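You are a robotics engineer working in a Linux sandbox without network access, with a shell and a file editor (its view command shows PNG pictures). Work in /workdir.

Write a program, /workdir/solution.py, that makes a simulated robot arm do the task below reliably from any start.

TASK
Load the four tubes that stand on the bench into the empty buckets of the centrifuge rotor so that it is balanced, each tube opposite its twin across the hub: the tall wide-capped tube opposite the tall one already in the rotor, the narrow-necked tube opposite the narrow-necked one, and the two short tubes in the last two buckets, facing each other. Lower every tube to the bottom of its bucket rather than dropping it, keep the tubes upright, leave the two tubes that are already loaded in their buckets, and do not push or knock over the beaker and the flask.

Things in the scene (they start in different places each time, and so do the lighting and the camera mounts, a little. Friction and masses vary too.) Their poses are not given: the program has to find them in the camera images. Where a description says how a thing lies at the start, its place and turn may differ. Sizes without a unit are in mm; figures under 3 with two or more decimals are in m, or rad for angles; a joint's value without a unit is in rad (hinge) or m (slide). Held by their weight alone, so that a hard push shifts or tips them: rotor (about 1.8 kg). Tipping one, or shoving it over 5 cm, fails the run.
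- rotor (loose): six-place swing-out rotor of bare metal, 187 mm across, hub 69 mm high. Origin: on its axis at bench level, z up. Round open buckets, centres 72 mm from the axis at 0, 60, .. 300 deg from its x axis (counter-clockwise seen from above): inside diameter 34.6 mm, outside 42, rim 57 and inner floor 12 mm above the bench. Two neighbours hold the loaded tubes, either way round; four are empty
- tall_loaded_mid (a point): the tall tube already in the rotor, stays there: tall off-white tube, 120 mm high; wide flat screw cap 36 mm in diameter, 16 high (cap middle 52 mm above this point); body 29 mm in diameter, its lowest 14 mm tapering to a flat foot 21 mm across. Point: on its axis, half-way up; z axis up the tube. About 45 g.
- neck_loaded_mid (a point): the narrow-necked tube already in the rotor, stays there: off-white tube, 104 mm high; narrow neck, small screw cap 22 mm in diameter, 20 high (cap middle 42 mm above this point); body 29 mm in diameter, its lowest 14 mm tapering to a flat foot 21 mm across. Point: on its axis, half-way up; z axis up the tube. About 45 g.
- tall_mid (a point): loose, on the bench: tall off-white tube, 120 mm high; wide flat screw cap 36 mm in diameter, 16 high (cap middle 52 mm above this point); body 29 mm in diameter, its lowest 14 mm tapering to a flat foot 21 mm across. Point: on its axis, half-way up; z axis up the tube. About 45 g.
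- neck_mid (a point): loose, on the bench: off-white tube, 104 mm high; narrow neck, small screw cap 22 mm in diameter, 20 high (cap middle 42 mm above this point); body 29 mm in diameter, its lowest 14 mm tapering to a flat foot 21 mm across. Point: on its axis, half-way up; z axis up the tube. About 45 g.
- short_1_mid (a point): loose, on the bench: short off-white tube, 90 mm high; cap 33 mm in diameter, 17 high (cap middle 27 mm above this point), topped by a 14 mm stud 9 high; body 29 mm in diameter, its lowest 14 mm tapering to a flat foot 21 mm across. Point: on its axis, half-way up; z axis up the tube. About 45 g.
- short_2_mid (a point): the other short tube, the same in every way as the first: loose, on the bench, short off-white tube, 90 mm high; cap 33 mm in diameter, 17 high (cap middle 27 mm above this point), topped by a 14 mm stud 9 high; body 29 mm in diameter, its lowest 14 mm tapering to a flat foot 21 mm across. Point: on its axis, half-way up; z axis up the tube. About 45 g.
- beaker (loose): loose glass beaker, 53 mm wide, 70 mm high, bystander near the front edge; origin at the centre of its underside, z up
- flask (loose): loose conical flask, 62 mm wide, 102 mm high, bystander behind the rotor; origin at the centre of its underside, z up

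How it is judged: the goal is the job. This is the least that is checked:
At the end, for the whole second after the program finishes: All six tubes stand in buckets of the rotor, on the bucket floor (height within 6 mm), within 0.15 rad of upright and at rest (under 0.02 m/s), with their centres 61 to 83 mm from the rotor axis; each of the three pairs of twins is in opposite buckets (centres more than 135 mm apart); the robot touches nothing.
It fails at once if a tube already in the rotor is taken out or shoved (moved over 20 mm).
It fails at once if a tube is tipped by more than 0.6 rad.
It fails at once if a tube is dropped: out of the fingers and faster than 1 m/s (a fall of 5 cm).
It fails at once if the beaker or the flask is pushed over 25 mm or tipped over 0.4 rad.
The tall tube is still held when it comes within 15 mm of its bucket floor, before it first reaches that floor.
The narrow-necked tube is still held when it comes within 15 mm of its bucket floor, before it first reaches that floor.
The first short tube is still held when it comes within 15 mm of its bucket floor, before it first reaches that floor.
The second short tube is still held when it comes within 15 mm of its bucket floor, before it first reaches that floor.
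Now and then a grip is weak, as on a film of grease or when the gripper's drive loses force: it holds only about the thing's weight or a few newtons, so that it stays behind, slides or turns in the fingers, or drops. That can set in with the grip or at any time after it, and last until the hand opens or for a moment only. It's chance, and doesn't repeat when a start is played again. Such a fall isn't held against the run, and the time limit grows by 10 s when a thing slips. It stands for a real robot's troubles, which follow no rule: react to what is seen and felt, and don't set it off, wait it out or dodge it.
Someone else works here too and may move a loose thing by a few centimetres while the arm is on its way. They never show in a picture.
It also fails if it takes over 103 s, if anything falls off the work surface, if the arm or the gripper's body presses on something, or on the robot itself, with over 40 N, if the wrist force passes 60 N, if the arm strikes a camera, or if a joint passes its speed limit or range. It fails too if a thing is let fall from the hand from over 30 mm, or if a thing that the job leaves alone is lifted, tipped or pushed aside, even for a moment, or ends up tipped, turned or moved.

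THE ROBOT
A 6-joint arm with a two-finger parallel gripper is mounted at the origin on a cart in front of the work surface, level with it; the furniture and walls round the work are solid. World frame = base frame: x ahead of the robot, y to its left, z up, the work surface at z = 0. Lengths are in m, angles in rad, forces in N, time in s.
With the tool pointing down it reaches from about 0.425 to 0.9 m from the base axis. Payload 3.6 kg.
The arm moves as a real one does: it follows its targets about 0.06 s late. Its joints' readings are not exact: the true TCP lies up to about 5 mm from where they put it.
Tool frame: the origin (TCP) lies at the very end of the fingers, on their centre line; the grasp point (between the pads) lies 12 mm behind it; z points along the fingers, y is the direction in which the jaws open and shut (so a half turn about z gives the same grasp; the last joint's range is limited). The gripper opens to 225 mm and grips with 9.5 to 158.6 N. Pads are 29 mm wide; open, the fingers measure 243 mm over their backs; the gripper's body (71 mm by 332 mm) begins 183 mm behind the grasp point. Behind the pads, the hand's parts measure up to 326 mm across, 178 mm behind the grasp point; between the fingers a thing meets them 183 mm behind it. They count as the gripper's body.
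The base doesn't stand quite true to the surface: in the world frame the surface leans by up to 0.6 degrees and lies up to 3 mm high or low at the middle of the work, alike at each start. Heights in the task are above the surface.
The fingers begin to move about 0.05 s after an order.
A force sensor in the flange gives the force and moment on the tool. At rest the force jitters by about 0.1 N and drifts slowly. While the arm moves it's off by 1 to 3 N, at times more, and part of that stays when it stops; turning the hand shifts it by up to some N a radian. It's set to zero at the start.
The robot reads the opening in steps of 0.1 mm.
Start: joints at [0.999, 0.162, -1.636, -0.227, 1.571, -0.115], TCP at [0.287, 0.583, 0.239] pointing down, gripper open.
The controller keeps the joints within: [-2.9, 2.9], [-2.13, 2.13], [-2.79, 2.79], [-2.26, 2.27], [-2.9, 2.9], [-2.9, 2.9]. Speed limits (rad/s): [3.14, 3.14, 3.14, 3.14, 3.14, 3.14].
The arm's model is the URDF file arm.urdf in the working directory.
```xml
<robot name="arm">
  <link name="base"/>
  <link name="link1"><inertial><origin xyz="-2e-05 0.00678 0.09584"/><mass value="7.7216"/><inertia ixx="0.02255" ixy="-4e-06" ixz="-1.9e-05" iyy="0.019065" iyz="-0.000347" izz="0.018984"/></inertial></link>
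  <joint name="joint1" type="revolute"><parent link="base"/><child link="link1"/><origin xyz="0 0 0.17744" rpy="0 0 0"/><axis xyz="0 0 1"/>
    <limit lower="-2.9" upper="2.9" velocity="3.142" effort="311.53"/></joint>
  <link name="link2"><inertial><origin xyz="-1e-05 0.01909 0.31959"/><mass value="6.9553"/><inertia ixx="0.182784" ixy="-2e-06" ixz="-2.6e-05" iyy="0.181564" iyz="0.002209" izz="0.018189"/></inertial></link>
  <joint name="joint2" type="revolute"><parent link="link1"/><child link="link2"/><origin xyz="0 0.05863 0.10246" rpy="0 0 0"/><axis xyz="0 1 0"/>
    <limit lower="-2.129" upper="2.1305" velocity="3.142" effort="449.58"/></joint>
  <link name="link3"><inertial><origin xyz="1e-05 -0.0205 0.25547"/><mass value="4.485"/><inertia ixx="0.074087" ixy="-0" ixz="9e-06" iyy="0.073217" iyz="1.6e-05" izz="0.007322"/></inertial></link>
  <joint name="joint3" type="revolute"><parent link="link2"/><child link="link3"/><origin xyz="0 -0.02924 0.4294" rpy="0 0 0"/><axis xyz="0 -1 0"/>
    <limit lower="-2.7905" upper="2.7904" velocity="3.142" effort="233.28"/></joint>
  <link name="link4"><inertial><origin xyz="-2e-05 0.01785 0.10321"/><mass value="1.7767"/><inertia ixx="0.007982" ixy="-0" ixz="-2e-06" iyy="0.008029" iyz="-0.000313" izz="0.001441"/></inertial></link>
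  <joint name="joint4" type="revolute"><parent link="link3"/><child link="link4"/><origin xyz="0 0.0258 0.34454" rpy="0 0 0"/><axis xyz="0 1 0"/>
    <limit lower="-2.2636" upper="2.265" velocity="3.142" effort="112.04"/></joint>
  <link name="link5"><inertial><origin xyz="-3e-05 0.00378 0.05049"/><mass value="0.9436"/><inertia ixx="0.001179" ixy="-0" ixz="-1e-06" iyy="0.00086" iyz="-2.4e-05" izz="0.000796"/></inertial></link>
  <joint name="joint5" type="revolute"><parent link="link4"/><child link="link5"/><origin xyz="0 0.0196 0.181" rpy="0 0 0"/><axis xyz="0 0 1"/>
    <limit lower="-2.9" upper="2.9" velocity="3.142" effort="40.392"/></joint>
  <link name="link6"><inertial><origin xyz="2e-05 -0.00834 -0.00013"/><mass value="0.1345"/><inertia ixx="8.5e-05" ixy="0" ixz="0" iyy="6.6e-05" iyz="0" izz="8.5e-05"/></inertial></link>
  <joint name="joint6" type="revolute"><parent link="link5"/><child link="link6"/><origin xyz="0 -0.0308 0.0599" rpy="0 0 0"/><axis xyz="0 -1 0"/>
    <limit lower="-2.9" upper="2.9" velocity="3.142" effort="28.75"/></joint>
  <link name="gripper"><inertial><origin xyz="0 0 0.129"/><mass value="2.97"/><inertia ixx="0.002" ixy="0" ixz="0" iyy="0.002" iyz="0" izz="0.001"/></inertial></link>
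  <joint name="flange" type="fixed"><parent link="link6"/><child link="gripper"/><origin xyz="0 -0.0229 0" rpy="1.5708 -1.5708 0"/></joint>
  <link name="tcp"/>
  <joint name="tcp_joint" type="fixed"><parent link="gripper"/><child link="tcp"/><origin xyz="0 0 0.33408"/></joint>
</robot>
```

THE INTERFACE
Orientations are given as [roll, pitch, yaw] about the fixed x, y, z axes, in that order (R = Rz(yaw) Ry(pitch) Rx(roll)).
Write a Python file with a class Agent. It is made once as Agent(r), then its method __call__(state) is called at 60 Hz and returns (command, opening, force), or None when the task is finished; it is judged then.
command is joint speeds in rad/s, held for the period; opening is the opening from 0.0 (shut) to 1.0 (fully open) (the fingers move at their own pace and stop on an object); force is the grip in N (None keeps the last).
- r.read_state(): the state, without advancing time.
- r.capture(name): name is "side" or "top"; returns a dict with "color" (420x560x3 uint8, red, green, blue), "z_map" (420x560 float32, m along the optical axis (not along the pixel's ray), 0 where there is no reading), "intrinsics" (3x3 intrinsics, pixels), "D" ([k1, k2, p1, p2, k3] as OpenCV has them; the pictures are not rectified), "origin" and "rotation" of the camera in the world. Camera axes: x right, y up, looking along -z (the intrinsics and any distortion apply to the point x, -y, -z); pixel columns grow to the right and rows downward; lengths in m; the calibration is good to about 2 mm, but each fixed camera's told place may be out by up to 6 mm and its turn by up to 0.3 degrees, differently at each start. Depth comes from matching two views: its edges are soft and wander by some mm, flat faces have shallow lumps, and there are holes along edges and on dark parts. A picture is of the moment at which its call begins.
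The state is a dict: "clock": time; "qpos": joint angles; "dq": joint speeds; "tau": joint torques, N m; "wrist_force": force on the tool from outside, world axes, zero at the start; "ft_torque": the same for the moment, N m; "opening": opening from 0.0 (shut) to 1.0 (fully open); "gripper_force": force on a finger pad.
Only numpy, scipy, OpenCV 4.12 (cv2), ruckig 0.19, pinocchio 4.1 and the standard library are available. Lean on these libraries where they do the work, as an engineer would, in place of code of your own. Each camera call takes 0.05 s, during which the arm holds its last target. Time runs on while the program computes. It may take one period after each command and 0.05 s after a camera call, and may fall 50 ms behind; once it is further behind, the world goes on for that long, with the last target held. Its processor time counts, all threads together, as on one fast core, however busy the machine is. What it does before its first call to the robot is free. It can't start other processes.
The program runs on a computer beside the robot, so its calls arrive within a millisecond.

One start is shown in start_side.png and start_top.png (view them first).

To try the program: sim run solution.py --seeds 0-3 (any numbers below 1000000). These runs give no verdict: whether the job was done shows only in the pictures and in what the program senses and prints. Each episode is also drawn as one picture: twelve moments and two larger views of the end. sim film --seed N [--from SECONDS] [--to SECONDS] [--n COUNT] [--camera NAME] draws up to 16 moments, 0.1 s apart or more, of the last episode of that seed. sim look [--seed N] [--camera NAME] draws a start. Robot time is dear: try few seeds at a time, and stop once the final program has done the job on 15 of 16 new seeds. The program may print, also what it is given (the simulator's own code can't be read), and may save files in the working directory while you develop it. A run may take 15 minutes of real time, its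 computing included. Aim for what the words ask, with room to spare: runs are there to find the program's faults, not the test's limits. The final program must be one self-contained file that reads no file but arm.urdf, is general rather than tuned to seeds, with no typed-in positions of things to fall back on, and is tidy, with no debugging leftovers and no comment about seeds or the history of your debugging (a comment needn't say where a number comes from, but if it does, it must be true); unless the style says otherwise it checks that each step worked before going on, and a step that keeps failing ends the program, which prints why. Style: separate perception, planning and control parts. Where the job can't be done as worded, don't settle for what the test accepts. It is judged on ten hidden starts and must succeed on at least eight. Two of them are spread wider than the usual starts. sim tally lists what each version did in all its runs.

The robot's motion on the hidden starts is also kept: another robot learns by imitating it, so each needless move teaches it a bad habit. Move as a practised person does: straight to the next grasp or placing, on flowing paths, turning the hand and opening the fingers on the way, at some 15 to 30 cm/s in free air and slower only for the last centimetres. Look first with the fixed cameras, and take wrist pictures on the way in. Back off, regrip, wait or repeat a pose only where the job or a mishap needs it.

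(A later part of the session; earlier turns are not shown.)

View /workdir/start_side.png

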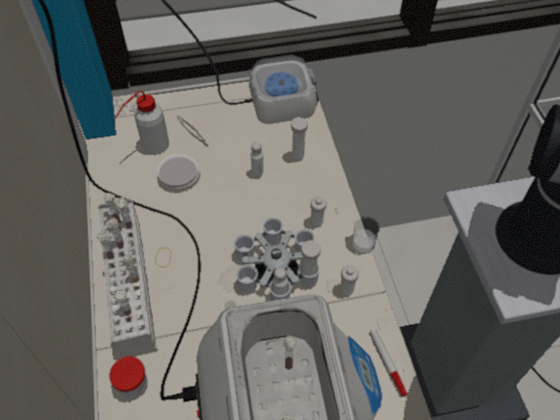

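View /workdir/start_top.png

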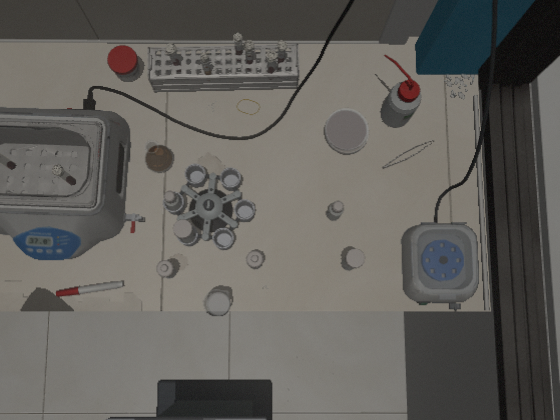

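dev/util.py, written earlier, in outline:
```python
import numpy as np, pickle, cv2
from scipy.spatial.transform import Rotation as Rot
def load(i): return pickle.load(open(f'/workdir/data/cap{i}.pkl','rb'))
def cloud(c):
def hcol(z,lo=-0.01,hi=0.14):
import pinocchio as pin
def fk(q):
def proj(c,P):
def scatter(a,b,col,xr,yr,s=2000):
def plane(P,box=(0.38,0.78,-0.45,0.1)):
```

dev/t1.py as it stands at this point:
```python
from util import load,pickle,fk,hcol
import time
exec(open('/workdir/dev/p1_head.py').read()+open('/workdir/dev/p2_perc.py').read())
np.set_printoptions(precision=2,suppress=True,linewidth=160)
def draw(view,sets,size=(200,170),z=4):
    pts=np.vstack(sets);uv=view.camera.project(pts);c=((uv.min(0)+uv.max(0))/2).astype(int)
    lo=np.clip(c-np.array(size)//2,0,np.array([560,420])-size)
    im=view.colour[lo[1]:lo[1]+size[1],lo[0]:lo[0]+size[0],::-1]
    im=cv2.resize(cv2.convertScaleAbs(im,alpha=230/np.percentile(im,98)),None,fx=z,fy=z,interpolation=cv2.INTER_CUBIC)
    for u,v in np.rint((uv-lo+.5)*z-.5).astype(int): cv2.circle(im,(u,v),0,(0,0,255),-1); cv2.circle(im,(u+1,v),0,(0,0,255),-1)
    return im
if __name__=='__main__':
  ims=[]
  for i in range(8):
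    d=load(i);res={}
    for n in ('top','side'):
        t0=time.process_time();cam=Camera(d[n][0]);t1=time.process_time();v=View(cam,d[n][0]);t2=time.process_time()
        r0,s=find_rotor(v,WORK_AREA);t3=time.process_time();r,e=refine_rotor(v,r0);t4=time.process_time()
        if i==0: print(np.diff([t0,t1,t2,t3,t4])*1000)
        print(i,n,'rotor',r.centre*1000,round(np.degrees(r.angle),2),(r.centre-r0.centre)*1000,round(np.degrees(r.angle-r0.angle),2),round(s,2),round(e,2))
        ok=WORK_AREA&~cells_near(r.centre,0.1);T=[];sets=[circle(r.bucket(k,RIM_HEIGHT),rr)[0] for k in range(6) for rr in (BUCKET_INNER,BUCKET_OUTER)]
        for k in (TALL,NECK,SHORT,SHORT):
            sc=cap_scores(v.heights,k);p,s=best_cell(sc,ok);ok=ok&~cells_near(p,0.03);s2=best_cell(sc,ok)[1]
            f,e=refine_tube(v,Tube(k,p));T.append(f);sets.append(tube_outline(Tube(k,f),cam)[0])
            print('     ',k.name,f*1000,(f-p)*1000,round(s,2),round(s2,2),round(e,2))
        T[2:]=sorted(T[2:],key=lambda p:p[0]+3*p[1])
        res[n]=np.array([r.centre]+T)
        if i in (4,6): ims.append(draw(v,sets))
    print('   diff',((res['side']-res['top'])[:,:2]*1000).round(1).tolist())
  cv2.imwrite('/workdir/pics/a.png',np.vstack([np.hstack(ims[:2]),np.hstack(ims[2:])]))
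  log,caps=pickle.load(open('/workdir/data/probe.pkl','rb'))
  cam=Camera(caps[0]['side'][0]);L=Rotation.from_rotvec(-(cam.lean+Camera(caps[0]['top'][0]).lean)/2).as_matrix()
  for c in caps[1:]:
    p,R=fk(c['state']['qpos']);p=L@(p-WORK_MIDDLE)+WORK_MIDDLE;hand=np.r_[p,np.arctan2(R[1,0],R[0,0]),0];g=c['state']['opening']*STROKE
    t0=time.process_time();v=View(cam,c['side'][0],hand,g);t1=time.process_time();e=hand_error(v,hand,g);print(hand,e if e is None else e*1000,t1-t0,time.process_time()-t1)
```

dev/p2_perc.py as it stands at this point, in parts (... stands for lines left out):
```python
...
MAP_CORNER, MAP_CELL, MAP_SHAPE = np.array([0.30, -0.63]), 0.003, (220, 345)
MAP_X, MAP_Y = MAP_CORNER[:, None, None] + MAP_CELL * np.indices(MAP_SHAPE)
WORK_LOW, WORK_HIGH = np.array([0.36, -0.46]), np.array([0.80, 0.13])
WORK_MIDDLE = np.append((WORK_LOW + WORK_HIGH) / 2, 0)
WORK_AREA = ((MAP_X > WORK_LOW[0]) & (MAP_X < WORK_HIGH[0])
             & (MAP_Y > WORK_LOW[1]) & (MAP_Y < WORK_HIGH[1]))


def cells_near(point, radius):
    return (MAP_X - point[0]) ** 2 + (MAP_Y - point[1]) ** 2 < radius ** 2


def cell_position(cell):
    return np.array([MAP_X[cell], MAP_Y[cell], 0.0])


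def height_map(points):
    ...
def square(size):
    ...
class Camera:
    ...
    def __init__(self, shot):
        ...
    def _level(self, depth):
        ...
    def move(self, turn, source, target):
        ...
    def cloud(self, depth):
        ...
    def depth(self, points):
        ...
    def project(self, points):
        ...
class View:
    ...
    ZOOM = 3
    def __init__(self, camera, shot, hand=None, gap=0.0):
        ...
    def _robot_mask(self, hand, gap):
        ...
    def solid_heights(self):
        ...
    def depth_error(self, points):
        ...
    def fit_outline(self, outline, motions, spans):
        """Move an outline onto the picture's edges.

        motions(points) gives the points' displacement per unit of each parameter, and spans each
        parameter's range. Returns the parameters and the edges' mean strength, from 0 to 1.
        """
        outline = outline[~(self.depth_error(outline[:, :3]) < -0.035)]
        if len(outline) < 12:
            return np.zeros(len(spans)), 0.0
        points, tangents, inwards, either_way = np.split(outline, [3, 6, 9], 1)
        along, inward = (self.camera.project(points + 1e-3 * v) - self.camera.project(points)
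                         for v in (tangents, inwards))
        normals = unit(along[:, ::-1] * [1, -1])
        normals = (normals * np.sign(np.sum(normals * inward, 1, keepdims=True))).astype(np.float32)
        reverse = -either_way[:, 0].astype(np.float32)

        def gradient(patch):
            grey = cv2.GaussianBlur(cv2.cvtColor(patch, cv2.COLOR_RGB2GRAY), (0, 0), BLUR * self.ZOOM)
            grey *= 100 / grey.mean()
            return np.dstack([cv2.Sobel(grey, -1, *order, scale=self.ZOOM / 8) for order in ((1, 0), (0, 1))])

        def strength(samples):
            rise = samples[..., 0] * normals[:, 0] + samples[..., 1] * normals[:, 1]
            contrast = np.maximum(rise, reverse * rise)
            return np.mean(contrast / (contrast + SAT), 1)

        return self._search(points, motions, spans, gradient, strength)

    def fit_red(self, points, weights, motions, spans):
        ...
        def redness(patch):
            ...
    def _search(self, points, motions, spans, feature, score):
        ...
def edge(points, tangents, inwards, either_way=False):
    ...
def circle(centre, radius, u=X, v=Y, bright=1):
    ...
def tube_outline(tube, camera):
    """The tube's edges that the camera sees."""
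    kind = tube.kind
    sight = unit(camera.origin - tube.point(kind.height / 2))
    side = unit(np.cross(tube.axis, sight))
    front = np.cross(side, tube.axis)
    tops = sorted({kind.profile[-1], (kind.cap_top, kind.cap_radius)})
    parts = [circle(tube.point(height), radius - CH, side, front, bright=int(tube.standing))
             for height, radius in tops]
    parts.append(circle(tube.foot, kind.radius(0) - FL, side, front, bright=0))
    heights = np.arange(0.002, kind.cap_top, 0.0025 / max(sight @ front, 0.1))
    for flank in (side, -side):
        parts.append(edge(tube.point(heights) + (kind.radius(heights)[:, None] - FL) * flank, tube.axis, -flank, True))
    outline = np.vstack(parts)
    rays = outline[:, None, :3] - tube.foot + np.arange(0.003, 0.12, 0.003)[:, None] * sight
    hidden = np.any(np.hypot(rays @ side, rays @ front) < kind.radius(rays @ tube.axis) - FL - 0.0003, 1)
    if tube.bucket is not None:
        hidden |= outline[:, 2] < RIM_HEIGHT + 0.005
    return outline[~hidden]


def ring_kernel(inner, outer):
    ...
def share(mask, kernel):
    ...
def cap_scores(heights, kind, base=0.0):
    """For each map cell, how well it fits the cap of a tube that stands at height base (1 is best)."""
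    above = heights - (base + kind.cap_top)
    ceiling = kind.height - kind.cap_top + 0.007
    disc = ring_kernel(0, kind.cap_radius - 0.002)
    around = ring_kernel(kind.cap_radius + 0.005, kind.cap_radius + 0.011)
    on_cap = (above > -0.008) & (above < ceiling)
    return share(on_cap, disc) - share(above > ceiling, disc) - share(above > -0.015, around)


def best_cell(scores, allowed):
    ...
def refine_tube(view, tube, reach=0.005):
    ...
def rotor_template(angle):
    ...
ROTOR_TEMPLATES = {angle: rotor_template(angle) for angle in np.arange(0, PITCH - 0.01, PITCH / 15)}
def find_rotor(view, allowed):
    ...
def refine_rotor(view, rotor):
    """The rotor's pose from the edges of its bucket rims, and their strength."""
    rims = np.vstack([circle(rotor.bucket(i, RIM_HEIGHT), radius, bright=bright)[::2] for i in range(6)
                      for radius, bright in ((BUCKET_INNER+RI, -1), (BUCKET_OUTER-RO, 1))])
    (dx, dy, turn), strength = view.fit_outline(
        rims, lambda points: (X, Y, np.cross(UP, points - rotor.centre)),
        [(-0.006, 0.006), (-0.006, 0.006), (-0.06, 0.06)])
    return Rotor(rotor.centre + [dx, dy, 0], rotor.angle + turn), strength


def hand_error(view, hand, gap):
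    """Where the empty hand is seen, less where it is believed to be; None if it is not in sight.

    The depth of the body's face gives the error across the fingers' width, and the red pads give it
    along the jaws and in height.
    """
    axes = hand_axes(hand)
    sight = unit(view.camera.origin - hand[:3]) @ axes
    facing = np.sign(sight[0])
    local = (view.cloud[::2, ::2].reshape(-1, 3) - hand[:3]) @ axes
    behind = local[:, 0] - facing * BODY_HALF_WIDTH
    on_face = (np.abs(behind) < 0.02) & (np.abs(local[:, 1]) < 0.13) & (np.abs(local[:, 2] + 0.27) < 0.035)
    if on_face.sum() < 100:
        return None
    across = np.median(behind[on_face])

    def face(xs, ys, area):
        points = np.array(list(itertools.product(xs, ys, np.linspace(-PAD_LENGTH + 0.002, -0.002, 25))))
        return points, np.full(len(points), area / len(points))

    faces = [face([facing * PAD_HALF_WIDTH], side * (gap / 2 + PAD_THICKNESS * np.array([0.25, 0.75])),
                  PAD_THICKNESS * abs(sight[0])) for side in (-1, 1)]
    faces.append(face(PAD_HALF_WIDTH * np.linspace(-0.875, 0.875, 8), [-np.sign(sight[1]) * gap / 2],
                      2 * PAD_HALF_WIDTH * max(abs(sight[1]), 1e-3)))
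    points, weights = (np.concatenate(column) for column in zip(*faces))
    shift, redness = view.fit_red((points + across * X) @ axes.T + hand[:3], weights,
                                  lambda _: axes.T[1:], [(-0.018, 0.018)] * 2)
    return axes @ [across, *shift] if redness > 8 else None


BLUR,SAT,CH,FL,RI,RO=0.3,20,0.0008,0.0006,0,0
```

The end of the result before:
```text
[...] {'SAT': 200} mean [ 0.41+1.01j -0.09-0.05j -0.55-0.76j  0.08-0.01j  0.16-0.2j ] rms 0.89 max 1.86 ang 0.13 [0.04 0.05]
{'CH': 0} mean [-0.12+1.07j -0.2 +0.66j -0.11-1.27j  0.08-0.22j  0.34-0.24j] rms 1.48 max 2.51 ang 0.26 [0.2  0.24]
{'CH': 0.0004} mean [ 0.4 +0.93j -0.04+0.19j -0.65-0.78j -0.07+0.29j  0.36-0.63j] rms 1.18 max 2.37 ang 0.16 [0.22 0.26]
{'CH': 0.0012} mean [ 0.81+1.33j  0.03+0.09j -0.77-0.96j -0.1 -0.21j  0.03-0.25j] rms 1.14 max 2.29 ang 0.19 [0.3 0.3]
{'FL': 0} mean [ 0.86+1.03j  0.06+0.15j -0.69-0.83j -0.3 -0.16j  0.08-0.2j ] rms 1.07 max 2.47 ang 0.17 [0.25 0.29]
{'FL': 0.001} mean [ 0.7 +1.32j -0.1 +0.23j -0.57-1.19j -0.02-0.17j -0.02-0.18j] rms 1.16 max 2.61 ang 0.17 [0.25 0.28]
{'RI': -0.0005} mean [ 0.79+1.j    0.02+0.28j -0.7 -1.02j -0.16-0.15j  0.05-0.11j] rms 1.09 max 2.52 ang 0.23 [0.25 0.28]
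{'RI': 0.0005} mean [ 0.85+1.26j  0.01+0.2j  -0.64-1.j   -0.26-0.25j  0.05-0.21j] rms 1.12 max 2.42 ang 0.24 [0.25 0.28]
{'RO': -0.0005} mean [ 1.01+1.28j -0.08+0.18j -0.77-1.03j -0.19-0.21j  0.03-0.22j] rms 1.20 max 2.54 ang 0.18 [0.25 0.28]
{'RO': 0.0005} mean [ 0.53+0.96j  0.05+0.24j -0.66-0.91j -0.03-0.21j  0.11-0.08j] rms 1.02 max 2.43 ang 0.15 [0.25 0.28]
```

```bash
cd /workdir && python3 - <<'E'
s=open('dev/p2_perc.py').read()
s=s.replace("BLUR,SAT,CH,FL,RI,RO=0.3,20,0.0008,0.0006,0,0\n","")
s=s.replace("BLUR * self.ZOOM","0.3 * self.ZOOM").replace("return np.mean(contrast / (contrast + SAT), 1)","return np.mean(100 * contrast / (contrast + 100), 1)")
s=s.replace("the edges' mean strength, from 0 to 1.","the edges' mean strength, in percent\n        of the surrounding brightness per pixel.")
s=s.replace("radius - CH,","radius - ROUNDING,").replace(" - FL"," - ROUNDING")
s=s.replace("(BUCKET_INNER+RI, -1), (BUCKET_OUTER-RO, 1)","(BUCKET_INNER, -1), (BUCKET_OUTER - ROUNDING, 1)").replace("circle(rotor.bucket(i, RIM_HEIGHT), radius","circle(rotor.bucket(i, RIM_HEIGHT + RIM_SHINE), radius")
s=s.replace("\n\n\ndef cells_near","\nROUNDING = 0.0007     # rounded edges make things look this much smaller\nRIM_SHINE = 0.0013    # the bright ring of a bucket's rim looks this much higher than the rim\n\n\ndef cells_near",1)
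s=s.replace('''    return share(on_cap, disc) - share(above > ceiling, disc) - share(above > -0.015, around)
''','''    scores = share(on_cap, disc) - share(above > ceiling, disc) - share(above > -0.015, around)
    return scores if base else scores - 0.4 * share(heights > 0.025, ring_kernel(0.021, 0.027))
''')
a=s.index('def hand_error')
s=s[:a]+'''def side_on(camera, pose):
    """How far the hand is turned from showing the camera the gap between its fingers."""
    sight = camera.origin - pose[..., :3]
    return np.abs(wrap(pose[..., 3] - np.arctan2(sight[..., 1], sight[..., 0]), np.pi))


def hand_error(view, hand, gap):
    """Where the empty hand is seen, less where it is believed to be; None if it is not in sight.

    The depth of the body's face gives the error across the fingers' width, and the red pads give it
    along the jaws and in height.
    """
    axes = hand_axes(hand)
    eye = (view.camera.origin - hand[:3]) @ axes
    facing = np.sign(eye[0])
    local = (view.cloud[::2, ::2].reshape(-1, 3) - hand[:3]) @ axes
    behind = local[:, 0] - facing * BODY_HALF_WIDTH
    on_face = (np.abs(behind) < 0.02) & (np.abs(local[:, 1]) < 0.13) & (np.abs(local[:, 2] + 0.27) < 0.035)
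    if on_face.sum() < 100 or side_on(view.camera, hand) > CLEAR_VIEW:
        return None
    across = np.median(behind[on_face])

    def face(xs, ys, area):
        points = np.array(list(itertools.product(xs, ys, np.linspace(-PAD_LENGTH + 0.002, -0.002, 25))))
        return points, np.full(len(points), max(area, 0) / len(points))

    faces = []
    for side in (-1, 1):
        faces.append(face([facing * PAD_HALF_WIDTH], side * (gap / 2 + PAD_THICKNESS * np.array([0.25, 0.75])),
                          PAD_THICKNESS * abs(eye[0])))
        faces.append(face(PAD_HALF_WIDTH * np.linspace(-0.8, 0.8, 5), [side * gap / 2],
                          2 * PAD_HALF_WIDTH * (gap / 2 - side * eye[1])))
    points, weights = (np.concatenate(column) for column in zip(*faces))
    points = (points + across * X) @ axes.T + hand[:3]
    if np.mean(view.depth_error(points) < -0.06) > 0.15:
        return None
    shift, redness = view.fit_red(points[weights > 0], weights[weights > 0],
                                  lambda _: axes.T[1:], [(-0.018, 0.018)] * 2)
    return axes @ [across, *shift] if redness > 5 else None


def locate_held(view, tube, hand):
    """The foot and axis of the tube in the hand, which may have slid down or swung in the fingers."""
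    across, jaw, _ = hand_axes(hand).T
    cap = tube.point((tube.kind.cap_bottom + tube.kind.cap_top) / 2)
    outline = tube_outline(tube, view.camera)
    (aside, ahead), firm = view.fit_outline(outline, lambda _: (jaw, across), [(-0.004, 0.004)] * 2)
    (beside, slide, swing), slipped = view.fit_outline(
        outline, lambda points: (jaw, -tube.axis, np.cross(jaw, points - cap)),
        [(-0.004, 0.004), (-0.004, 0.032), (-0.25, 0.25)])
    if max(firm, slipped) < EDGE_SEEN:
        return tube.foot, tube.axis
    if slipped < 1.15 * firm:
        return tube.foot + aside * jaw + ahead / 2 * across, tube.axis
    turn = Rotation.from_rotvec(swing * jaw)
    return cap + turn.apply(tube.foot - cap) + beside * jaw - slide * tube.axis, turn.apply(tube.axis)


class Scene:
    """The rotor, the tubes and all else that stands on the bench, kept up to date from pictures."""

    def __init__(self, top_shot, side_shot):
        self.cameras = {"top": Camera(top_shot), "side": Camera(side_shot)}
        self.lean = (self.cameras["top"].lean + self.cameras["side"].lean) / 2
        top, side = View(self.cameras["top"], top_shot), View(self.cameras["side"], side_shot)
        self.rotor = self._survey_rotor(top)
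        self.tubes = self._survey_loaded(top) + self._survey_loose(top)
        self._register(side)
        above = View(self.cameras["top"], top_shot).solid_heights()
        aside = View(self.cameras["side"], side_shot).solid_heights()
        self.fixed = self._without_known(np.where(np.isnan(above), aside, above))
        self.clutter = self.fixed

    @staticmethod
    def _survey_rotor(view):
        rotor, match = find_rotor(view, WORK_AREA)
        if match < ROTOR_SEEN:
            raise Failure("the rotor is not in sight")
        return refine_rotor(view, refine_rotor(view, rotor)[0])[0]

    def _survey_loaded(self, view):
        tubes = []
        for kind in (TALL, NECK):
            scores = cap_scores(view.heights, kind, FLOOR_HEIGHT)
            fits = [best_cell(scores, cells_near(self.rotor.bucket(i), 0.012))[1] for i in range(6)]
            bucket = int(np.argmax(fits))
            if fits[bucket] < CAP_SEEN:
                raise Failure(f"no {kind.name} tube is seen in the rotor")
            tubes.append(Tube(kind, self.rotor.bucket(bucket), bucket=bucket))
        return tubes

    def _survey_loose(self, view):
        tubes, allowed = [], WORK_AREA & ~cells_near(self.rotor.centre, ROTOR_RADIUS - 0.005)
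        for kind in (TALL, NECK, SHORT, SHORT):
            foot, score = best_cell(cap_scores(view.heights, kind), allowed)
            if score < CAP_SEEN:
                raise Failure(f"a {kind.name} tube is missing from the bench")
            tubes.append(Tube(kind, refine_tube(view, Tube(kind, foot))[0]))
            allowed = allowed & ~cells_near(foot, 0.028)
        return tubes

    def _register(self, side):
        """Bring both cameras to agree, half-way between them, and average what they see."""
        rotor = self._survey_rotor(side)
        offset = rotor.centre - self.rotor.centre
        seen = {}
        for tube in self.loose:
            foot = self._sighting(side, Tube(tube.kind, tube.foot + offset))
            if foot is not None:
                seen[tube] = foot
        from_top = np.array([self.rotor.centre] * 2 + [tube.foot for tube in seen])
        from_side = np.array([rotor.centre] * 2 + list(seen.values()))
        top_middle, side_middle = from_top.mean(0), from_side.mean(0)
        middle = (top_middle + side_middle) / 2
        spread = np.sum((from_top - top_middle) ** 2)
        turn = np.cross(from_top - top_middle, from_side - side_middle).sum(0) / (spread + 0.03) / 2
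        self.cameras["top"].move(turn, top_middle, middle)
        self.cameras["side"].move(-turn, side_middle, middle)

        def merged(top_point, side_point=None):
            top_point = middle + Rotation.from_rotvec(turn).apply(top_point - top_middle)
            if side_point is None:
                return top_point
            return (top_point + middle + Rotation.from_rotvec(-turn).apply(side_point - side_middle)) / 2

        for tube in self.loose:
            tube.foot = merged(tube.foot, seen.get(tube))
        self._set_rotor(Rotor(merged(self.rotor.centre, rotor.centre),
                              self.rotor.angle + wrap(rotor.angle - self.rotor.angle, PITCH) / 2))

    @property
    def loose(self):
        return [tube for tube in self.tubes if tube.bucket is None]

    @property
    def loaded(self):
        return [tube for tube in self.tubes if tube.bucket is not None]

    def _set_rotor(self, rotor):
        self.rotor = rotor
        for tube in self.loaded:
            tube.foot = rotor.bucket(tube.bucket)

    def _without_known(self, heights):
        heights = np.nan_to_num(heights)
        heights[cells_near(self.rotor.centre, ROTOR_RADIUS + 0.008)] = 0
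        for tube in self.tubes:
            for height in ((0,) if tube.axis[2] > 0.999 else np.linspace(0, tube.kind.height, 5)):
                heights[cells_near(tube.point(height), 0.028)] = 0
        return cv2.morphologyEx(heights, cv2.MORPH_OPEN, square(2))

    @staticmethod
    def _sighting(view, tube, allowed=None):
        """The foot of a standing tube, sought where it was or else in the allowed cells; or None."""
        scores = cap_scores(view.heights, tube.kind)
        rough, score = best_cell(scores, cells_near(tube.foot, 0.008))
        if score > CAP_SEEN and np.linalg.norm(rough - tube.foot) < 0.005:
            rough = (rough + tube.foot) / 2
        elif allowed is not None:
            rough, score = best_cell(scores, allowed)
        if score < CAP_SEEN:
            return None
        foot, strength = refine_tube(view, Tube(tube.kind, rough), 0.006)
        return foot if strength > EDGE_SEEN else None

    def follow_tube(self, view, tube, reach=0.09):
        """Look for a loose tube standing at or near its last place. Returns whether it was seen."""
        allowed = cells_near(tube.foot, reach) & WORK_AREA & (self.fixed < 0.04)
        allowed &= ~cells_near(self.rotor.centre, ROTOR_RADIUS - 0.015)
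        for other in self.tubes:
            if other is not tube and not other.held:
                allowed &= ~cells_near(other.foot, 0.025)
        foot = self._sighting(view, tube, allowed)
        if foot is not None and (np.linalg.norm(foot - tube.foot) > MOVED or not tube.standing):
            tube.foot, tube.axis = foot, UP.copy()
        return foot is not None

    def follow_rotor(self, view):
        """Look whether the rotor has been moved. Returns whether it was seen."""
        old = self.rotor
        rough, match = find_rotor(view, cells_near(old.centre, 0.075))
        if match < ROTOR_SEEN:
            return False
        rough.angle = old.angle + wrap(rough.angle - old.angle, PITCH)
        in_place = np.linalg.norm(rough.centre - old.centre) < 0.009 and abs(rough.angle - old.angle) < 0.1
        new, strength = refine_rotor(view, old if in_place else refine_rotor(view, rough)[0])
        if strength < EDGE_SEEN / 2:
            return False
        if max(np.linalg.norm(new.bucket(i) - old.bucket(i)) for i in range(6)) > MOVED:
            self._set_rotor(new)
        return True

    def follow_clutter(self, view):
        self.clutter = np.maximum(self.fixed, self._without_known(view.solid_heights()))

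    def seat_error(self, view, tube):
        """How far a tube's cap is seen above where it would be if seated; None if it is hidden."""
        cap = tube.kind.cap_top + FLOOR_HEIGHT
        points = circle(self.rotor.bucket(tube.bucket, cap), 0.005)[:, :3]
        rise = -view.depth_error(points) * unit(view.camera.origin - points[0])[2]
        return float(np.nanmedian(rise)) if np.isfinite(rise).any() else None

    def obstacles(self, without=None):
        """Height map of everything on the bench but the tube in the hand and the tube given."""
        heights = self.clutter.copy()

        def stamp(centre, radius, height):
            cells = cells_near(centre, radius)
            heights[cells] = np.maximum(heights[cells], height)

        stamp(self.rotor.centre, BUCKET_ORBIT + 0.006, RIM_HEIGHT)
        stamp(self.rotor.centre, 0.028, HUB_HEIGHT)
        for bucket in range(6):
            stamp(self.rotor.bucket(bucket), BUCKET_OUTER, RIM_HEIGHT)
        for tube in self.tubes:
            if tube.held or tube is without:
                continue
            radius = max(tube.kind.cap_radius, BODY_RADIUS)
            if tube.standing:
                stamp(tube.foot, radius, tube.foot[2] + tube.kind.height)
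            else:
                for point in tube.point(np.linspace(0, tube.kind.height, 8)):
                    stamp(point, radius, point[2] + radius)
        return heights


'''
s=s.replace("\n\n\ndef cells_near",'''
CAP_SEEN, ROTOR_SEEN, EDGE_SEEN = 0.4, 0.25, 6.0    # least scores that count as a sighting
MOVED = 0.003         # a thing seen further than this from its place has been moved
CLEAR_VIEW = 0.6      # the hand hides its fingers when it is turned further from a camera


def cells_near''',1)
s=s.replace('''    return (MAP_X - point[0]) ** 2 + (MAP_Y - point[1]) ** 2 < radius ** 2''','''    return (MAP_Y[0] - point[1]) ** 2 < radius ** 2 - (MAP_X[:, :1] - point[0]) ** 2''')
open('dev/p2_perc.py','w').write(s)
E
cat > dev/p3_plan.py <<'E'
# -------------------------------------------------------------------------------------- planning

CRUISE, APPROACH, TOUCH = 0.26, 0.07, 0.015    # speeds
TURN_RATE = 1.2
HEADROOM = 0.012        # least height at which anything is passed over
SLOW_STRETCH = 0.022    # the approach speed begins this far above the headroom
FINGER_ROOM = 0.010     # between each open finger and the cap
INNER_REACH = 0.43
UNSEEN_FROM, UNSEEN_HEIGHT = 0.38, 0.2    # neither camera sees the bench further left than this


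class Kinematics:
    """The arm's model, for hand poses in the bench frame."""

    def __init__(self):
        self.model = pin.buildModelFromUrdf("arm.urdf")
        self.data = self.model.createData()
        self.tcp = self.model.getFrameId("tcp")
        self.lean = np.eye(3)       # turns the bench frame into the base frame
        self.error = np.zeros(3)    # where the hand is seen, less where the joints put it

    def _placement(self, q):
        pin.framesForwardKinematics(self.model, self.data, q)
        placement = self.data.oMf[self.tcp]
        return (self.lean.T @ (placement.translation - WORK_MIDDLE) + WORK_MIDDLE + self.error,
                self.lean.T @ placement.rotation)

    def pose(self, q, near_yaw=0.0):
        position, axes = self._placement(q)
        yaw = near_yaw + wrap(np.arctan2(axes[0, 1], -axes[1, 1]) - near_yaw, 2 * np.pi)
        return np.r_[position, yaw, np.arctan2(axes[2, 0], -axes[2, 2])]

    def solve(self, pose, q, steps=2):
        """Newton steps from the joint angles q towards the pose."""
        wanted = hand_axes(pose)
        for _ in range(steps):
            position, axes = self._placement(q)
            miss = np.r_[self.lean @ (pose[:3] - position), self.lean @ pin.log3(wanted @ axes.T)]
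            jacobian = pin.computeFrameJacobian(self.model, self.data, q, self.tcp, pin.LOCAL_WORLD_ALIGNED)
            q = q + jacobian.T @ np.linalg.solve(jacobian @ jacobian.T + 1e-5 * np.eye(6), miss)
        return q

    def reach(self, start, goal, q):
        """The joint angles after going from start to goal, or None if the arm cannot."""
        for pose in straight(start, goal, 9)[1:]:
            q = self.solve(pose, q)
            if np.any(np.abs(q) > self.model.upperPositionLimit - 0.08):
                return None
        return q if np.linalg.norm(self._placement(q)[0] - goal[:3]) < 0.002 else None


def straight(start, goal, count):
    """Poses along a line, bent outwards where it would come too near the base."""
    poses = np.linspace(start, goal, count)
    radius = np.hypot(poses[:, 0], poses[:, 1])
    lack = max(min(INNER_REACH, radius[0], radius[-1]) - radius.min(), 0)
    poses[:, :2] *= (1 + 1.2 * lack * np.sin(np.linspace(0, np.pi, count)) / radius)[:, None]
    return poses


def grid(xs, ys, zs):
    return np.array(list(itertools.product(xs, ys, zs)))


def hand_points(gap):
    """Points on the fingers and on the hand's body, in the tool frame."""
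    faces = np.outer((-1, 1), (gap / 2, gap / 2 + FINGER_THICKNESS)).ravel()
    fingers = grid((-PAD_HALF_WIDTH, 0, PAD_HALF_WIDTH), faces, -np.array([0, 0.02, 0.045, 0.08, 0.12, 0.16]))
    body = grid((-BODY_HALF_WIDTH, BODY_HALF_WIDTH), np.linspace(-BODY_HALF_LENGTH, BODY_HALF_LENGTH, 13),
                (-BODY_START, -(BODY_START + BODY_END) / 2, -BODY_END))
    return np.vstack([fingers, body])


@dataclass
class Grip:
    """Where a held tube is in the tool frame."""
    tube: Tube
    foot: np.ndarray
    axis: np.ndarray

    @classmethod
    def between(cls, hand, tube):
        axes = hand_axes(hand)
        return cls(tube, (tube.foot - hand[:3]) @ axes, tube.axis @ axes)

    def carry(self, hand):
        axes = hand_axes(hand)
        self.tube.foot, self.tube.axis = hand[:3] + axes @ self.foot, axes @ self.axis

    def points(self):
        ring = circle(np.zeros(3), BODY_RADIUS, Y, np.cross(self.axis, Y))[::6, :3]
        return np.vstack([self.foot + height * self.axis + ring for height in (0, 0.03, 0.06)])

    def standing_pose(self, foot, yaw):
        """The hand pose that stands the tube upright with its foot at the given point."""
        pose = np.r_[0, 0, 0, yaw, np.arctan2(self.axis[0], -self.axis[2])]
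        pose[:3] = foot - hand_axes(pose) @ self.foot
        return pose


class Obstacles:
    """A height map, grown sideways by 0, 1, 2, ... cells."""
    LAYERS = 8

    def __init__(self, heights):
        layers = [np.where((MAP_Y > UNSEEN_FROM) & (MAP_X > WORK_LOW[0]), UNSEEN_HEIGHT, heights).astype(np.float32)]
        for shape in itertools.islice(itertools.cycle((cv2.MORPH_CROSS, cv2.MORPH_RECT)), self.LAYERS - 1):
            layers.append(cv2.dilate(layers[-1], cv2.getStructuringElement(shape, (3, 3))))
        self.layers = np.array(layers)

    def sinking(self, poses, points, layers=-1):
        """How far the hand would have to rise at each pose for the points to clear the layer(s)."""
        world = poses[:, None, :3] + points @ hand_axes(poses).transpose(0, 2, 1)
        cells = np.clip(np.rint((world[..., :2] - MAP_CORNER) / MAP_CELL).astype(int), 0, np.subtract(MAP_SHAPE, 1))
        return np.max(self.layers[layers][..., cells[..., 0], cells[..., 1]] - world[..., 2], -1)

    def room(self, poses, points):
        """The sideways clearance of the points at each pose."""
        return MAP_CELL * (np.sum(self.sinking(poses, points, slice(None)) < 0, 0) - 1)


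def upper_hull(values):
    """The lowest concave curve over evenly spaced values."""
    index = np.arange(len(values))
    first, last = np.triu_indices(len(values), 1)
    part = (index - first[:, None]) / (last - first)[:, None]
    chords = values[first, None] + part * (values[last] - values[first])[:, None]
    return np.where((part >= 0) & (part <= 1), chords, -np.inf).max(0)


def raised(pose, height):
    return np.r_[pose[:2], height, pose[3:]]


def route(obstacles, points, start, goal, rise=0.0):
    """Waypoints (pose, speed) from start, straight up by at least rise, over all obstacles, to goal."""
    poses = straight(start, goal, 31)
    heights = poses[:, 2] + obstacles.sinking(poses, points) + HEADROOM
    heights[0] = max(heights[0], start[2] + rise)
    heights[-1] = max(heights[-1], goal[2])
    arch = min(0.1 * np.linalg.norm(goal[:2] - start[:2]), 0.02) * np.sin(np.linspace(0, np.pi, len(poses)))
    poses[:, 2] = upper_hull(heights) + arch
    return [(pose, CRUISE) for pose in (*poses, goal)]


def open_gap(kind):
    return 2 * (max(kind.cap_radius, BODY_RADIUS) + FINGER_ROOM)


class Planner:
    """Chooses what to load next, and how to turn the hand for it."""

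    def __init__(self, scene, kinematics):
        self.scene, self.kinematics = scene, kinematics
        self.camera = scene.cameras["side"]

    def buckets_for(self, kind):
        """The empty buckets in which a tube of this kind leads to a balanced rotor."""
        content = {tube.bucket: tube.kind for tube in self.scene.loaded}
        empty = [i for i in range(6) if i not in content]
        return ([i for i in empty if content.get((i + 3) % 6) is kind]
                or [i for i in empty if (i + 3) % 6 not in content])

    def next_job(self, hand, calibrated):
        """The tube and bucket that begin the shortest way through the rest of the job."""
        rotor, loose = self.scene.rotor, self.scene.loose
        choices = [self.buckets_for(tube.kind) for tube in loose]
        plans = []
        for buckets in itertools.product(*choices):
            if len(set(buckets)) == len(buckets):
                for jobs in itertools.permutations(zip(loose, buckets)):
                    stops = [hand[:3]] + [p for tube, i in jobs for p in (tube.foot, rotor.bucket(i))]
                    plans.append((np.linalg.norm(np.diff(stops, axis=0)[:, :2], axis=1).sum(), *jobs[0]))
        if not plans:
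            raise Failure("the empty buckets cannot balance the rotor")
        detour = {tube: 0 if calibrated or self._shows_hand(tube, hand) else 1 for tube in loose}
        return min(plans, key=lambda plan: plan[0] + detour[plan[1]])[1:]

    def _shows_hand(self, tube, hand):
        """Whether the side camera will see the fingers as they come down on this tube."""
        grasp = self._rank_grasps(tube, hand)[0]
        ray = np.linspace(tube.point(tube.kind.height), self.camera.origin, 200)[10:60]
        blocked = Obstacles(self.scene.fixed).sinking(np.c_[ray, np.zeros((len(ray), 2))], np.zeros((1, 3)), 2).max() > 0
        return side_on(self.camera, grasp) < CLEAR_VIEW - 0.1 and not blocked

    def _rank(self, poses, obstacles, gap, hand):
        """Poses sorted by room for the hand, then by the side camera's view and by little turning."""
        room = obstacles.room(poses, hand_points(gap))
        cost = (150 * np.maximum(0.009 - room, 0) + 10 * (room < 0) + np.maximum(side_on(self.camera, poses) - 0.15, 0)
                + 0.25 * np.abs(poses[:, 3] - hand[3]))
        return poses[np.argsort(cost)]

    def _rank_grasps(self, tube, hand):
        poses = np.array([np.r_[tube.point(tube.kind.hold), hand[3] + turn, 0] for turn in np.radians(range(-180, 181, 5))])
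        return self._rank(poses, Obstacles(self.scene.obstacles(without=tube)), open_gap(tube.kind), hand)

    def _first_reachable(self, poses, hand, q):
        for pose in poses[:24]:
            if self.kinematics.reach(hand, pose, q) is not None:
                return pose
        raise Failure("the arm cannot reach a tube or its bucket")

    def grasp(self, tube, hand, q):
        return self._first_reachable(self._rank_grasps(tube, hand), hand, q)

    def placing(self, grip, foot, hand, q):
        poses = np.array([grip.standing_pose(foot, hand[3] + turn) for turn in np.radians(range(-180, 181, 5))])
        ranked = self._rank(poses, Obstacles(self.scene.obstacles()), open_gap(grip.tube.kind), hand)
        return self._first_reachable(ranked, hand, q)


E
cat > dev/p4_ctrl.py <<'E'
# --------------------------------------------------------------------------------------- control

GRIP_FORCE = 20.0
CONTACT_FORCE = 4.0
ATTEMPTS = 5


class Mishap(Exception):
    """A step did not work and is to be tried again."""


class Arm:
    """Moves the hand through waypoints. A lead point runs along them, and the hand follows its
    moving average, which rounds every corner, start and stop."""
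    WINDOW = np.hanning(25)[1:-1] / np.hanning(25).sum()

    def __init__(self, kinematics, state):
        self.kinematics, self.state = kinematics, state
        self.q = np.array(state["qpos"], float)
        self.trail = np.tile(kinematics.pose(self.q), (len(self.WINDOW), 1))
        self.waypoints = deque()
        self.wrenches = deque(maxlen=12)
        self.wanted_gap = self.gap

    @property
    def lead(self):
        return self.trail[-1].copy()

    @property
    def pose(self):
        return self.kinematics.pose(self.state["qpos"], self.trail[0, 3])

    @property
    def gap(self):
        return self.state["opening"] * STROKE

    @property
    def arrived(self):
        return not self.waypoints and np.ptp(self.trail[2:], axis=0).max() < 1e-9

    def sense(self, state):
        self.state = state
        self.wrenches.append(np.r_[state["wrist_force"], state["ft_torque"]])

    def wrench(self, samples):
        """Force and moment on the hand, averaged over the latest samples."""
        return np.mean(list(self.wrenches)[-samples:], 0)

    def go(self, waypoints):
        self.waypoints = deque(waypoints)

    def halt(self):
        """Stop at once, at the height the hand has reached."""
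        self.trail[:] = raised(self.WINDOW @ self.trail, self.pose[2])
        self.waypoints.clear()

    def calibrate(self, error):
        """Take in that the hand is really this far from where it was believed to be."""
        self.kinematics.error += error
        self.trail[:, :3] += error

    def command(self):
        lead, time = self.lead, DT
        while self.waypoints and time > 0:
            target, speed = self.waypoints[0]
            needed = max(np.linalg.norm(target[:3] - lead[:3]) / speed, np.abs(target[3:] - lead[3:]).max() / TURN_RATE)
            if needed <= time:
                lead = self.waypoints.popleft()[0]
            else:
                lead = lead + (target - lead) * time / needed
            time -= needed
        self.trail = np.vstack([self.trail[1:], lead])
        speeds = (self.kinematics.solve(self.WINDOW @ self.trail, self.q) - self.q) / DT
        speeds /= max(1, np.abs(speeds).max() / 2.5)
        self.q = self.q + speeds * DT
        return speeds, self.wanted_gap / STROKE, GRIP_FORCE


class Agent:
    """The job, step by step. Each step is a generator that yields once per control period."""

    def __init__(self, robot):
        self.robot = robot
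        self.kinematics = Kinematics()
        self.calibrated = False
        self.grip = None
        self.arm = self.steps = None

    def __call__(self, state):
        try:
            if self.steps is None:
                self.scene = Scene(self.robot.capture("top"), self.robot.capture("side"))
                self.kinematics.lean = Rotation.from_rotvec(self.scene.lean).as_matrix()
                self.planner = Planner(self.scene, self.kinematics)
                self.arm = Arm(self.kinematics, state)
                self.steps = self.load_rotor()
            self.arm.sense(state)
            if self.grip:
                self.grip.carry(self.arm.pose)
            next(self.steps)
        except StopIteration:
            return None
        except Failure as failure:
            print(f"Stopped: {failure}.")
            return None
        return self.arm.command()

    def load_rotor(self):
        attempts = dict.fromkeys(self.scene.loose, 0)
        while self.scene.loose:
            tube, bucket = self.planner.next_job(self.arm.lead, self.calibrated)
            try:
                yield from self.pick(tube)
                yield from self.insert(tube, bucket)
            except Mishap as mishap:
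                attempts[tube] += 1
                if attempts[tube] == ATTEMPTS:
                    raise Failure(f"the {tube.kind.name} tube failed {ATTEMPTS} times, lastly: {mishap}")
                print(f"The {tube.kind.name} tube: {mishap}.")
                raise Failure("no recovery")
        yield from self.withdraw()
        view = self.look("side")
        print([self.scene.seat_error(view, tube) for tube in self.scene.tubes])

    def look(self, name):
        self.arm.state = self.robot.read_state()
        if self.grip:
            self.grip.carry(self.arm.pose)
        return View(self.scene.cameras[name], self.robot.capture(name), self.arm.pose, self.arm.gap)

    def wait(self, seconds, until=lambda: False):
        for _ in range(round(seconds / DT)):
            if until():
                return
            yield

    def check_hold(self):
        if self.grip and self.arm.gap < 2 * self.grip.tube.kind.cap_radius - 0.003:
            raise Mishap("it slipped out of the fingers")

    def travel(self, hover, gap=None, rise=0.0):
        """Set off on a free route that ends coming down slowly to the pose hover."""
        arm = self.arm
        points = hand_points(arm.gap if gap is None else gap)
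        if self.grip:
            points = np.vstack([points, self.grip.points()])
        start = arm.lead
        above = raised(hover, hover[2] + SLOW_STRETCH)
        arm.go(route(Obstacles(self.scene.obstacles()), points, start, above, rise) + [(hover, APPROACH)])
        while sum(np.linalg.norm(pose[:3] - arm.lead[:3]) > APPROACH * DT for pose, _ in arm.waypoints):
            self.check_hold()
            if gap is not None and (start[2] > 0.2 or np.linalg.norm(arm.pose[:2] - start[:2]) > 0.01):
                arm.wanted_gap = gap
            yield

    def descend(self, waypoints):
        """Follow waypoints down and stop if the hand meets something. Returns whether it did."""
        arm = self.arm
        arm.go(waypoints)
        free = arm.wrench(12)
        while not arm.arrived:
            self.check_hold()
            if (arm.wrench(2) - free)[2] > CONTACT_FORCE:
                arm.halt()
                return True
            yield
        return False

    def pick(self, tube):
        arm, scene, kind = self.arm, self.scene, tube.kind
        grasp = self.planner.grasp(tube, arm.lead, arm.q)
        for _ in range(ATTEMPTS):
            hover = raised(grasp, kind.height + HEADROOM + (0 if self.calibrated else 0.012))
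            yield from self.travel(hover, open_gap(kind))
            view = self.look("side")
            error = hand_error(view, arm.pose, arm.gap)
            if error is not None:
                arm.calibrate(error)
                self.calibrated = True
            seen = scene.follow_tube(view, tube) or scene.follow_tube(self.look("top"), tube)
            for other in scene.loose:
                if other is not tube:
                    scene.follow_tube(view, other)
            scene.follow_rotor(view)
            scene.follow_clutter(view)
            if np.linalg.norm(tube.foot[:2] - grasp[:2]) < 0.008:
                break
            grasp = self.planner.grasp(tube, arm.lead, arm.q)
        grasp[:3] = tube.point(kind.hold)
        over = raised(grasp, min(arm.lead[2] - 0.003, kind.height + HEADROOM))
        if (yield from self.descend([(over, APPROACH), (grasp, APPROACH)])):
            raise Mishap("the fingers met something on the way down")
        arm.wanted_gap = 0.0
        yield from self.wait(1.0, lambda: arm.state["gripper_force"] > 0.7 * GRIP_FORCE)
        yield from self.wait(0.05)
        if abs(arm.gap - 2 * kind.cap_radius) > 0.003:
            raise Mishap("the fingers did not close on its cap")
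        self.grip = Grip.between(arm.pose, tube)
        self.grip.foot[1] = 0
        self.grip.axis = -UP
        tube.held = True

    def insert(self, tube, bucket):
        arm, scene = self.arm, self.scene
        seat = self.planner.placing(self.grip, scene.rotor.bucket(bucket), arm.lead, arm.q)
        depth = RIM_HEIGHT - FLOOR_HEIGHT
        rise = 0.05
        for _ in range(ATTEMPTS):
            yield from self.travel(raised(seat, seat[2] + depth + HEADROOM), rise=rise)
            view = self.look("side")
            scene.follow_rotor(view)
            tube.foot, tube.axis = locate_held(view, tube, arm.pose)
            self.grip = Grip.between(arm.pose, tube)
            for other in scene.loose:
                if other is not tube:
                    scene.follow_tube(view, other)
            scene.follow_clutter(view)
            planned, seat = seat, self.grip.standing_pose(scene.rotor.bucket(bucket), seat[3])
            if np.linalg.norm(seat - planned) < 0.006:
                break
            rise = 0
        touched = yield from self.descend([(raised(seat, arm.lead[2] - 0.003), APPROACH),
                                           (raised(seat, seat[2] + 0.003), APPROACH),
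                                           (raised(seat, seat[2] - 0.005), TOUCH)])
        print("touched", touched, (arm.pose - seat)[:3] * 1000)
        if arm.pose[2] - seat[2] > 0.006:
            raise Mishap("it did not go down to the floor of the bucket")
        self.grip, tube.held, tube.bucket = None, False, bucket
        tube.foot, tube.axis = scene.rotor.bucket(bucket), UP.copy()
        arm.wanted_gap = open_gap(tube.kind) - 0.004
        yield from self.wait(1.0, lambda: arm.gap > 2 * tube.kind.cap_radius + 0.007)

    def withdraw(self):
        self.arm.go([(raised(self.arm.lead, FLOOR_HEIGHT + TALL.height + 0.04), CRUISE)])
        yield from self.wait(3, lambda: self.arm.arrived)
E
cat > dev/logger.py <<'E'

# ---- development logging only
import pickle as _pk, time as _tm, os as _os
np.set_printoptions(precision=2, suppress=True, linewidth=170)
_Base = Agent
_A = []
def _t(): return round(_A[0]._st['clock'], 2)
def _spy(name, fmt):
    f = globals()[name]
    def g(*a, **k):
        pre = fmt(a, None, True); r = f(*a, **k); print(_t(), name, fmt(a, r, pre)); return r
    globals()[name] = g
_spy('hand_error', lambda a, r, pre: None if r is None else r * 1000)
_spy('locate_held', lambda a, r, pre: None if r is None else (a[1].kind.name, (r[0] - a[1].foot) * 1000, r[1]))
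_ft = Scene.follow_tube
def _ft2(s, v, t, *a, **k):
    o = t.foot.copy(); r = _ft(s, v, t, *a, **k)
    if not r or np.abs(o - t.foot).max() > 0: print(_t(), 'follow', t.kind.name, r, o * 1000, (t.foot - o) * 1000)
    return r
Scene.follow_tube = _ft2
_fr = Scene.follow_rotor
def _fr2(s, v):
    o = s.rotor; r = _fr(s, v)
    if not r or o is not s.rotor: print(_t(), 'rotor', r, (s.rotor.centre - o.centre) * 1000, np.degrees(s.rotor.angle - o.angle))
    return r
Scene.follow_rotor = _fr2
class _R:
    def __init__(s, r): s.r = r; s.shots = []
    def read_state(s): return s.r.read_state()
    def capture(s, n):
        st = s.r.read_state(); c = s.r.capture(n); a = _A[0]
        ex = None
        if a.arm is not None: ex = dict(pose=a.arm.pose, gap=a.arm.gap, rotor=(a.scene.rotor.centre.copy(), a.scene.rotor.angle), tubes=[(t.kind.name, t.foot.copy(), t.axis.copy(), t.bucket, t.held) for t in a.scene.tubes])
        s.shots.append((n, st, c, ex)); return c
class Agent(_Base):
    def __init__(s, r):
        _A.append(s); s._r = _R(r); super().__init__(s._r); s._log = []
    def _dump(s):
        key = '%.0f' % (s._r.shots[0][2]['origin'][0] * 1e6)
        _pk.dump((s._log, s._r.shots), open(f'data/run_{key}.pkl', 'wb')); return key
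    def __call__(s, st):
        s._st = st; t0 = _tm.process_time()
        try: out = super().__call__(st)
        except Exception:
            print('log', s._dump()); raise
        if s.arm is not None:
            s._log.append((st, s.arm.pose, s.arm.WINDOW @ s.arm.trail, s.arm.q.copy(), _tm.process_time() - t0, s.arm.wanted_gap))
        if out is None:
            t = np.array([l[0]['clock'] for l in s._log]); d = np.diff(t)
            print('gaps', [(round(float(a), 1), round(float(b), 3)) for a, b in zip(t, d) if b > 0.02 and abs(b - 0.0667) > 0.002], 'end', _t(), 'log', s._dump())
        return out
E
cat > dev/build.sh <<'E'
cd /workdir; cat dev/p1_head.py dev/p2_perc.py dev/p3_plan.py dev/p4_ctrl.py > solution.py; cat solution.py dev/logger.py > dev/logged.py
E
sh dev/build.sh; cat > dev/t4.py <<'E'
import sys,os,time; sys.path.insert(0,'/workdir'); os.chdir('/workdir')
from util import load
from solution import *
np.set_printoptions(precision=2,suppress=True,linewidth=160)
for i in range(8):
    d=load(i);t0=time.process_time();sc=Scene(d['top'][0],d['side'][0]);k=Kinematics();pl=Planner(sc,k);q=d['state']['qpos'];h=k.pose(q);t1=time.process_time()
    t,b=pl.next_job(h,False);t2=time.process_time();g=pl.grasp(t,h,q);t3=time.process_time()
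    print(i,[(x.kind.name,x.bucket) for x in sc.loaded],t.kind.name,b,g,np.diff([t0,t1,t2,t3])*1000,[round(float(side_on(pl.camera,pl.grasp(x,g,k.reach(h,g,q)))),2) for x in sc.loose])
    for n in ('top','side'):
        v=View(sc.cameras[n],d[n][1])
        print('    ',[(round(best_cell(cap_scores(v.heights,x.kind),cells_near(x.foot,.008))[1],2),round(refine_tube(v,x)[1],1),((refine_tube(v,x)[0]-x.foot)[:2]*1000).round(1).tolist()) for x in sc.loose],round(refine_rotor(v,sc.rotor)[1],1),(refine_rotor(v,sc.rotor)[0].centre-sc.rotor.centre)[:2]*1000)
E
cd dev;  OMP_NUM_THREADS=1 python3 t4.py
```

```text
0 [('tall', 3), ('narrow-necked', 2)] tall 0 [ 0.52 -0.06  0.09  1.11  0.  ] [302.41  18.77   4.53] [0.17, 0.1, 0.11, 0.11]
     [(0.82, 11.1, [-0.1, 0.1]), (0.93, 11.6, [-0.6, -0.7]), (0.93, 8.0, [1.0, 0.2]), (0.93, 9.2, [0.5, 0.1])] 9.8 [-0.24 -0.25]
     [(0.85, 17.4, [0.1, -0.1]), (0.77, 11.6, [0.4, 1.2]), (0.83, 11.9, [-1.0, -0.5]), (0.65, 8.8, [-0.4, -0.4])] 9.1 [0.13 0.11]
1 [('tall', 4), ('narrow-necked', 3)] narrow-necked 0 [0.46 0.04 0.08 1.11 0.  ] [282.11  20.86   4.7 ] [0.12, 0.01, 0.1, 0.16]
     [(0.82, 14.7, [0.2, 0.6]), (0.99, 11.1, [-0.2, -0.1]), (0.89, 12.0, [0.4, -0.4]), (0.91, 12.8, [-0.3, 0.2])] 14.2 [-0.22 -0.11]
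     [(0.84, 11.5, [-0.3, -0.7]), (0.91, 8.8, [-0.3, 0.4]), (0.71, 9.7, [-0.3, 0.3]), (0.76, 8.7, [0.3, -0.4])] 8.0 [0.23 0.15]
2 [('tall', 1), ('narrow-necked', 0)] short 2 [ 0.45 -0.03  0.06  1.11  0.  ] [273.69  19.97   4.7 ] [0.13, 0.1, 0.17, 0.07]
     [(0.92, 14.4, [0.1, 0.1]), (0.97, 11.3, [-0.3, -0.3]), (0.95, 8.9, [-1.2, -2.4]), (0.93, 9.5, [-0.2, -0.0])] 12.4 [-0.16  0.23]
     [(0.73, 17.2, [-0.1, -0.1]), (0.7, 14.1, [0.4, 0.5]), (0.74, 11.1, [-0.8, -0.1]), (0.8, 9.3, [0.1, -0.1])] 9.9 [ 0.16 -0.12]
3 [('tall', 4), ('narrow-necked', 3)] narrow-necked 0 [0.48 0.01 0.08 1.11 0.  ] [264.38  19.89   4.53] [0.13, 0.09, 0.14, 0.14]
     [(0.78, 13.3, [-0.0, -0.2]), (0.86, 9.2, [0.2, -0.3]), (0.99, 8.7, [0.5, 1.5]), (0.86, 10.4, [-0.2, -0.3])] 11.9 [0.07 0.22]
     [(0.78, 10.3, [-0.1, -0.0]), (0.91, 8.7, [-0.1, -0.3]), (0.71, 9.0, [0.4, 0.4]), (0.88, 9.9, [0.1, -0.0])] 9.2 [-0.02 -0.01]
4 [('tall', 4), ('narrow-necked', 5)] short 0 [0.44 0.05 0.06 1.11 0.  ] [265.51  19.67   4.86] [0.09, 0.15, 0.14, 0.05]
     [(0.88, 14.3, [-0.0, 0.0]), (0.96, 12.5, [-0.3, -0.0]), (0.93, 10.8, [0.2, 0.1]), (0.86, 8.9, [0.3, -0.0])] 13.2 [-0.1   0.04]
     [(0.83, 15.3, [-0.0, 0.0]), (0.69, 14.6, [0.4, 0.3]), (0.72, 12.1, [-0.1, -0.1]), (0.9, 11.3, [-0.1, -0.1])] 12.5 [0.08 0.09]
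5 [('tall', 4), ('narrow-necked', 3)] tall 1 [0.57 0.06 0.09 1.2  0.  ] [268.79  18.86   4.4 ] [0.13, 0.08, 0.12, 0.06]
     [(0.93, 13.4, [0.2, 0.1]), (0.93, 12.8, [-0.6, -0.2]), (0.99, 9.3, [0.2, -0.0]), (0.94, 9.6, [0.1, -0.1])] 12.0 [0.1  0.08]
     [(0.86, 8.7, [-0.3, -0.3]), (0.73, 12.0, [0.5, 0.5]), (0.75, 10.7, [-0.2, 0.3]), (0.74, 11.3, [-0.1, -0.0])] 10.2 [-0.03 -0.17]
6 [('tall', 5), ('narrow-necked', 0)] tall 2 [ 0.58 -0.02  0.09  1.29  0.  ] [256.49  18.37   4.28] [0.09, 0.12, 0.15, 0.02]
     [(0.87, 11.3, [-0.1, -0.0]), (0.78, 10.7, [0.1, -0.2]), (0.96, 9.0, [0.3, 0.2]), (0.89, 8.3, [0.3, -0.0])] 9.7 [0.02 0.02]
     [(0.83, 11.6, [0.0, -0.3]), (0.78, 12.2, [0.3, 0.6]), (0.68, 12.8, [-0.3, -0.1]), (0.79, 11.8, [-0.2, 0.1])] 10.5 [0.18 0.04]
7 [('tall', 5), ('narrow-necked', 4)] short 0 [0.47 0.08 0.06 1.11 0.  ] [248.35  18.58   4.33] [0.14, 0.13, 0.0, 0.15]
     [(0.88, 12.5, [0.2, -0.6]), (0.94, 13.2, [-0.1, -0.0]), (0.91, 9.8, [-0.4, 0.3]), (0.96, 9.5, [0.3, 0.4])] 13.0 [-0.05  0.05]
     [(0.84, 12.9, [-0.2, 0.6]), (0.86, 15.6, [0.2, 0.2]), (0.91, 9.6, [0.1, -0.2]), (0.7, 14.3, [-0.2, -0.3])] 11.3 [-0.03  0.08]
```

```bash
cd /workdir && sed -i 's/EDGE_SEEN = 0.4, 0.25, 6.0/EDGE_SEEN = 0.4, 0.25, 4.5/' dev/p2_perc.py && sh dev/build.sh && sim run dev/logged.py --seeds 1
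```

```text
seed 1: ran (4.72 s, 0.27 s of it while the program computed)
  peaks (forces smoothed over 0.04 s; joint_speed as a share of its limit): {'wrist_N': 4.27, 'joint_speed': 0.18}
  printed:
    3.32 hand_error [-2.56  3.19  2.15]
    3.32 follow narrow-necked False [ 622.03 -316.31    0.  ] [0. 0. 0.]
    3.32 follow short False [ 396.38 -282.4     0.  ] [0. 0. 0.]
    3.32 follow short False [ 461.96 -327.08    0.  ] [0. 0. 0.]
    The tall tube: the fingers met something on the way down.
    Stopped: no recovery.
    gaps [(0.0, 0.383)] end 3.42 log 319182
seed 1 drawn, picture: /workdir/pics/film_10_1.png
1 run
```

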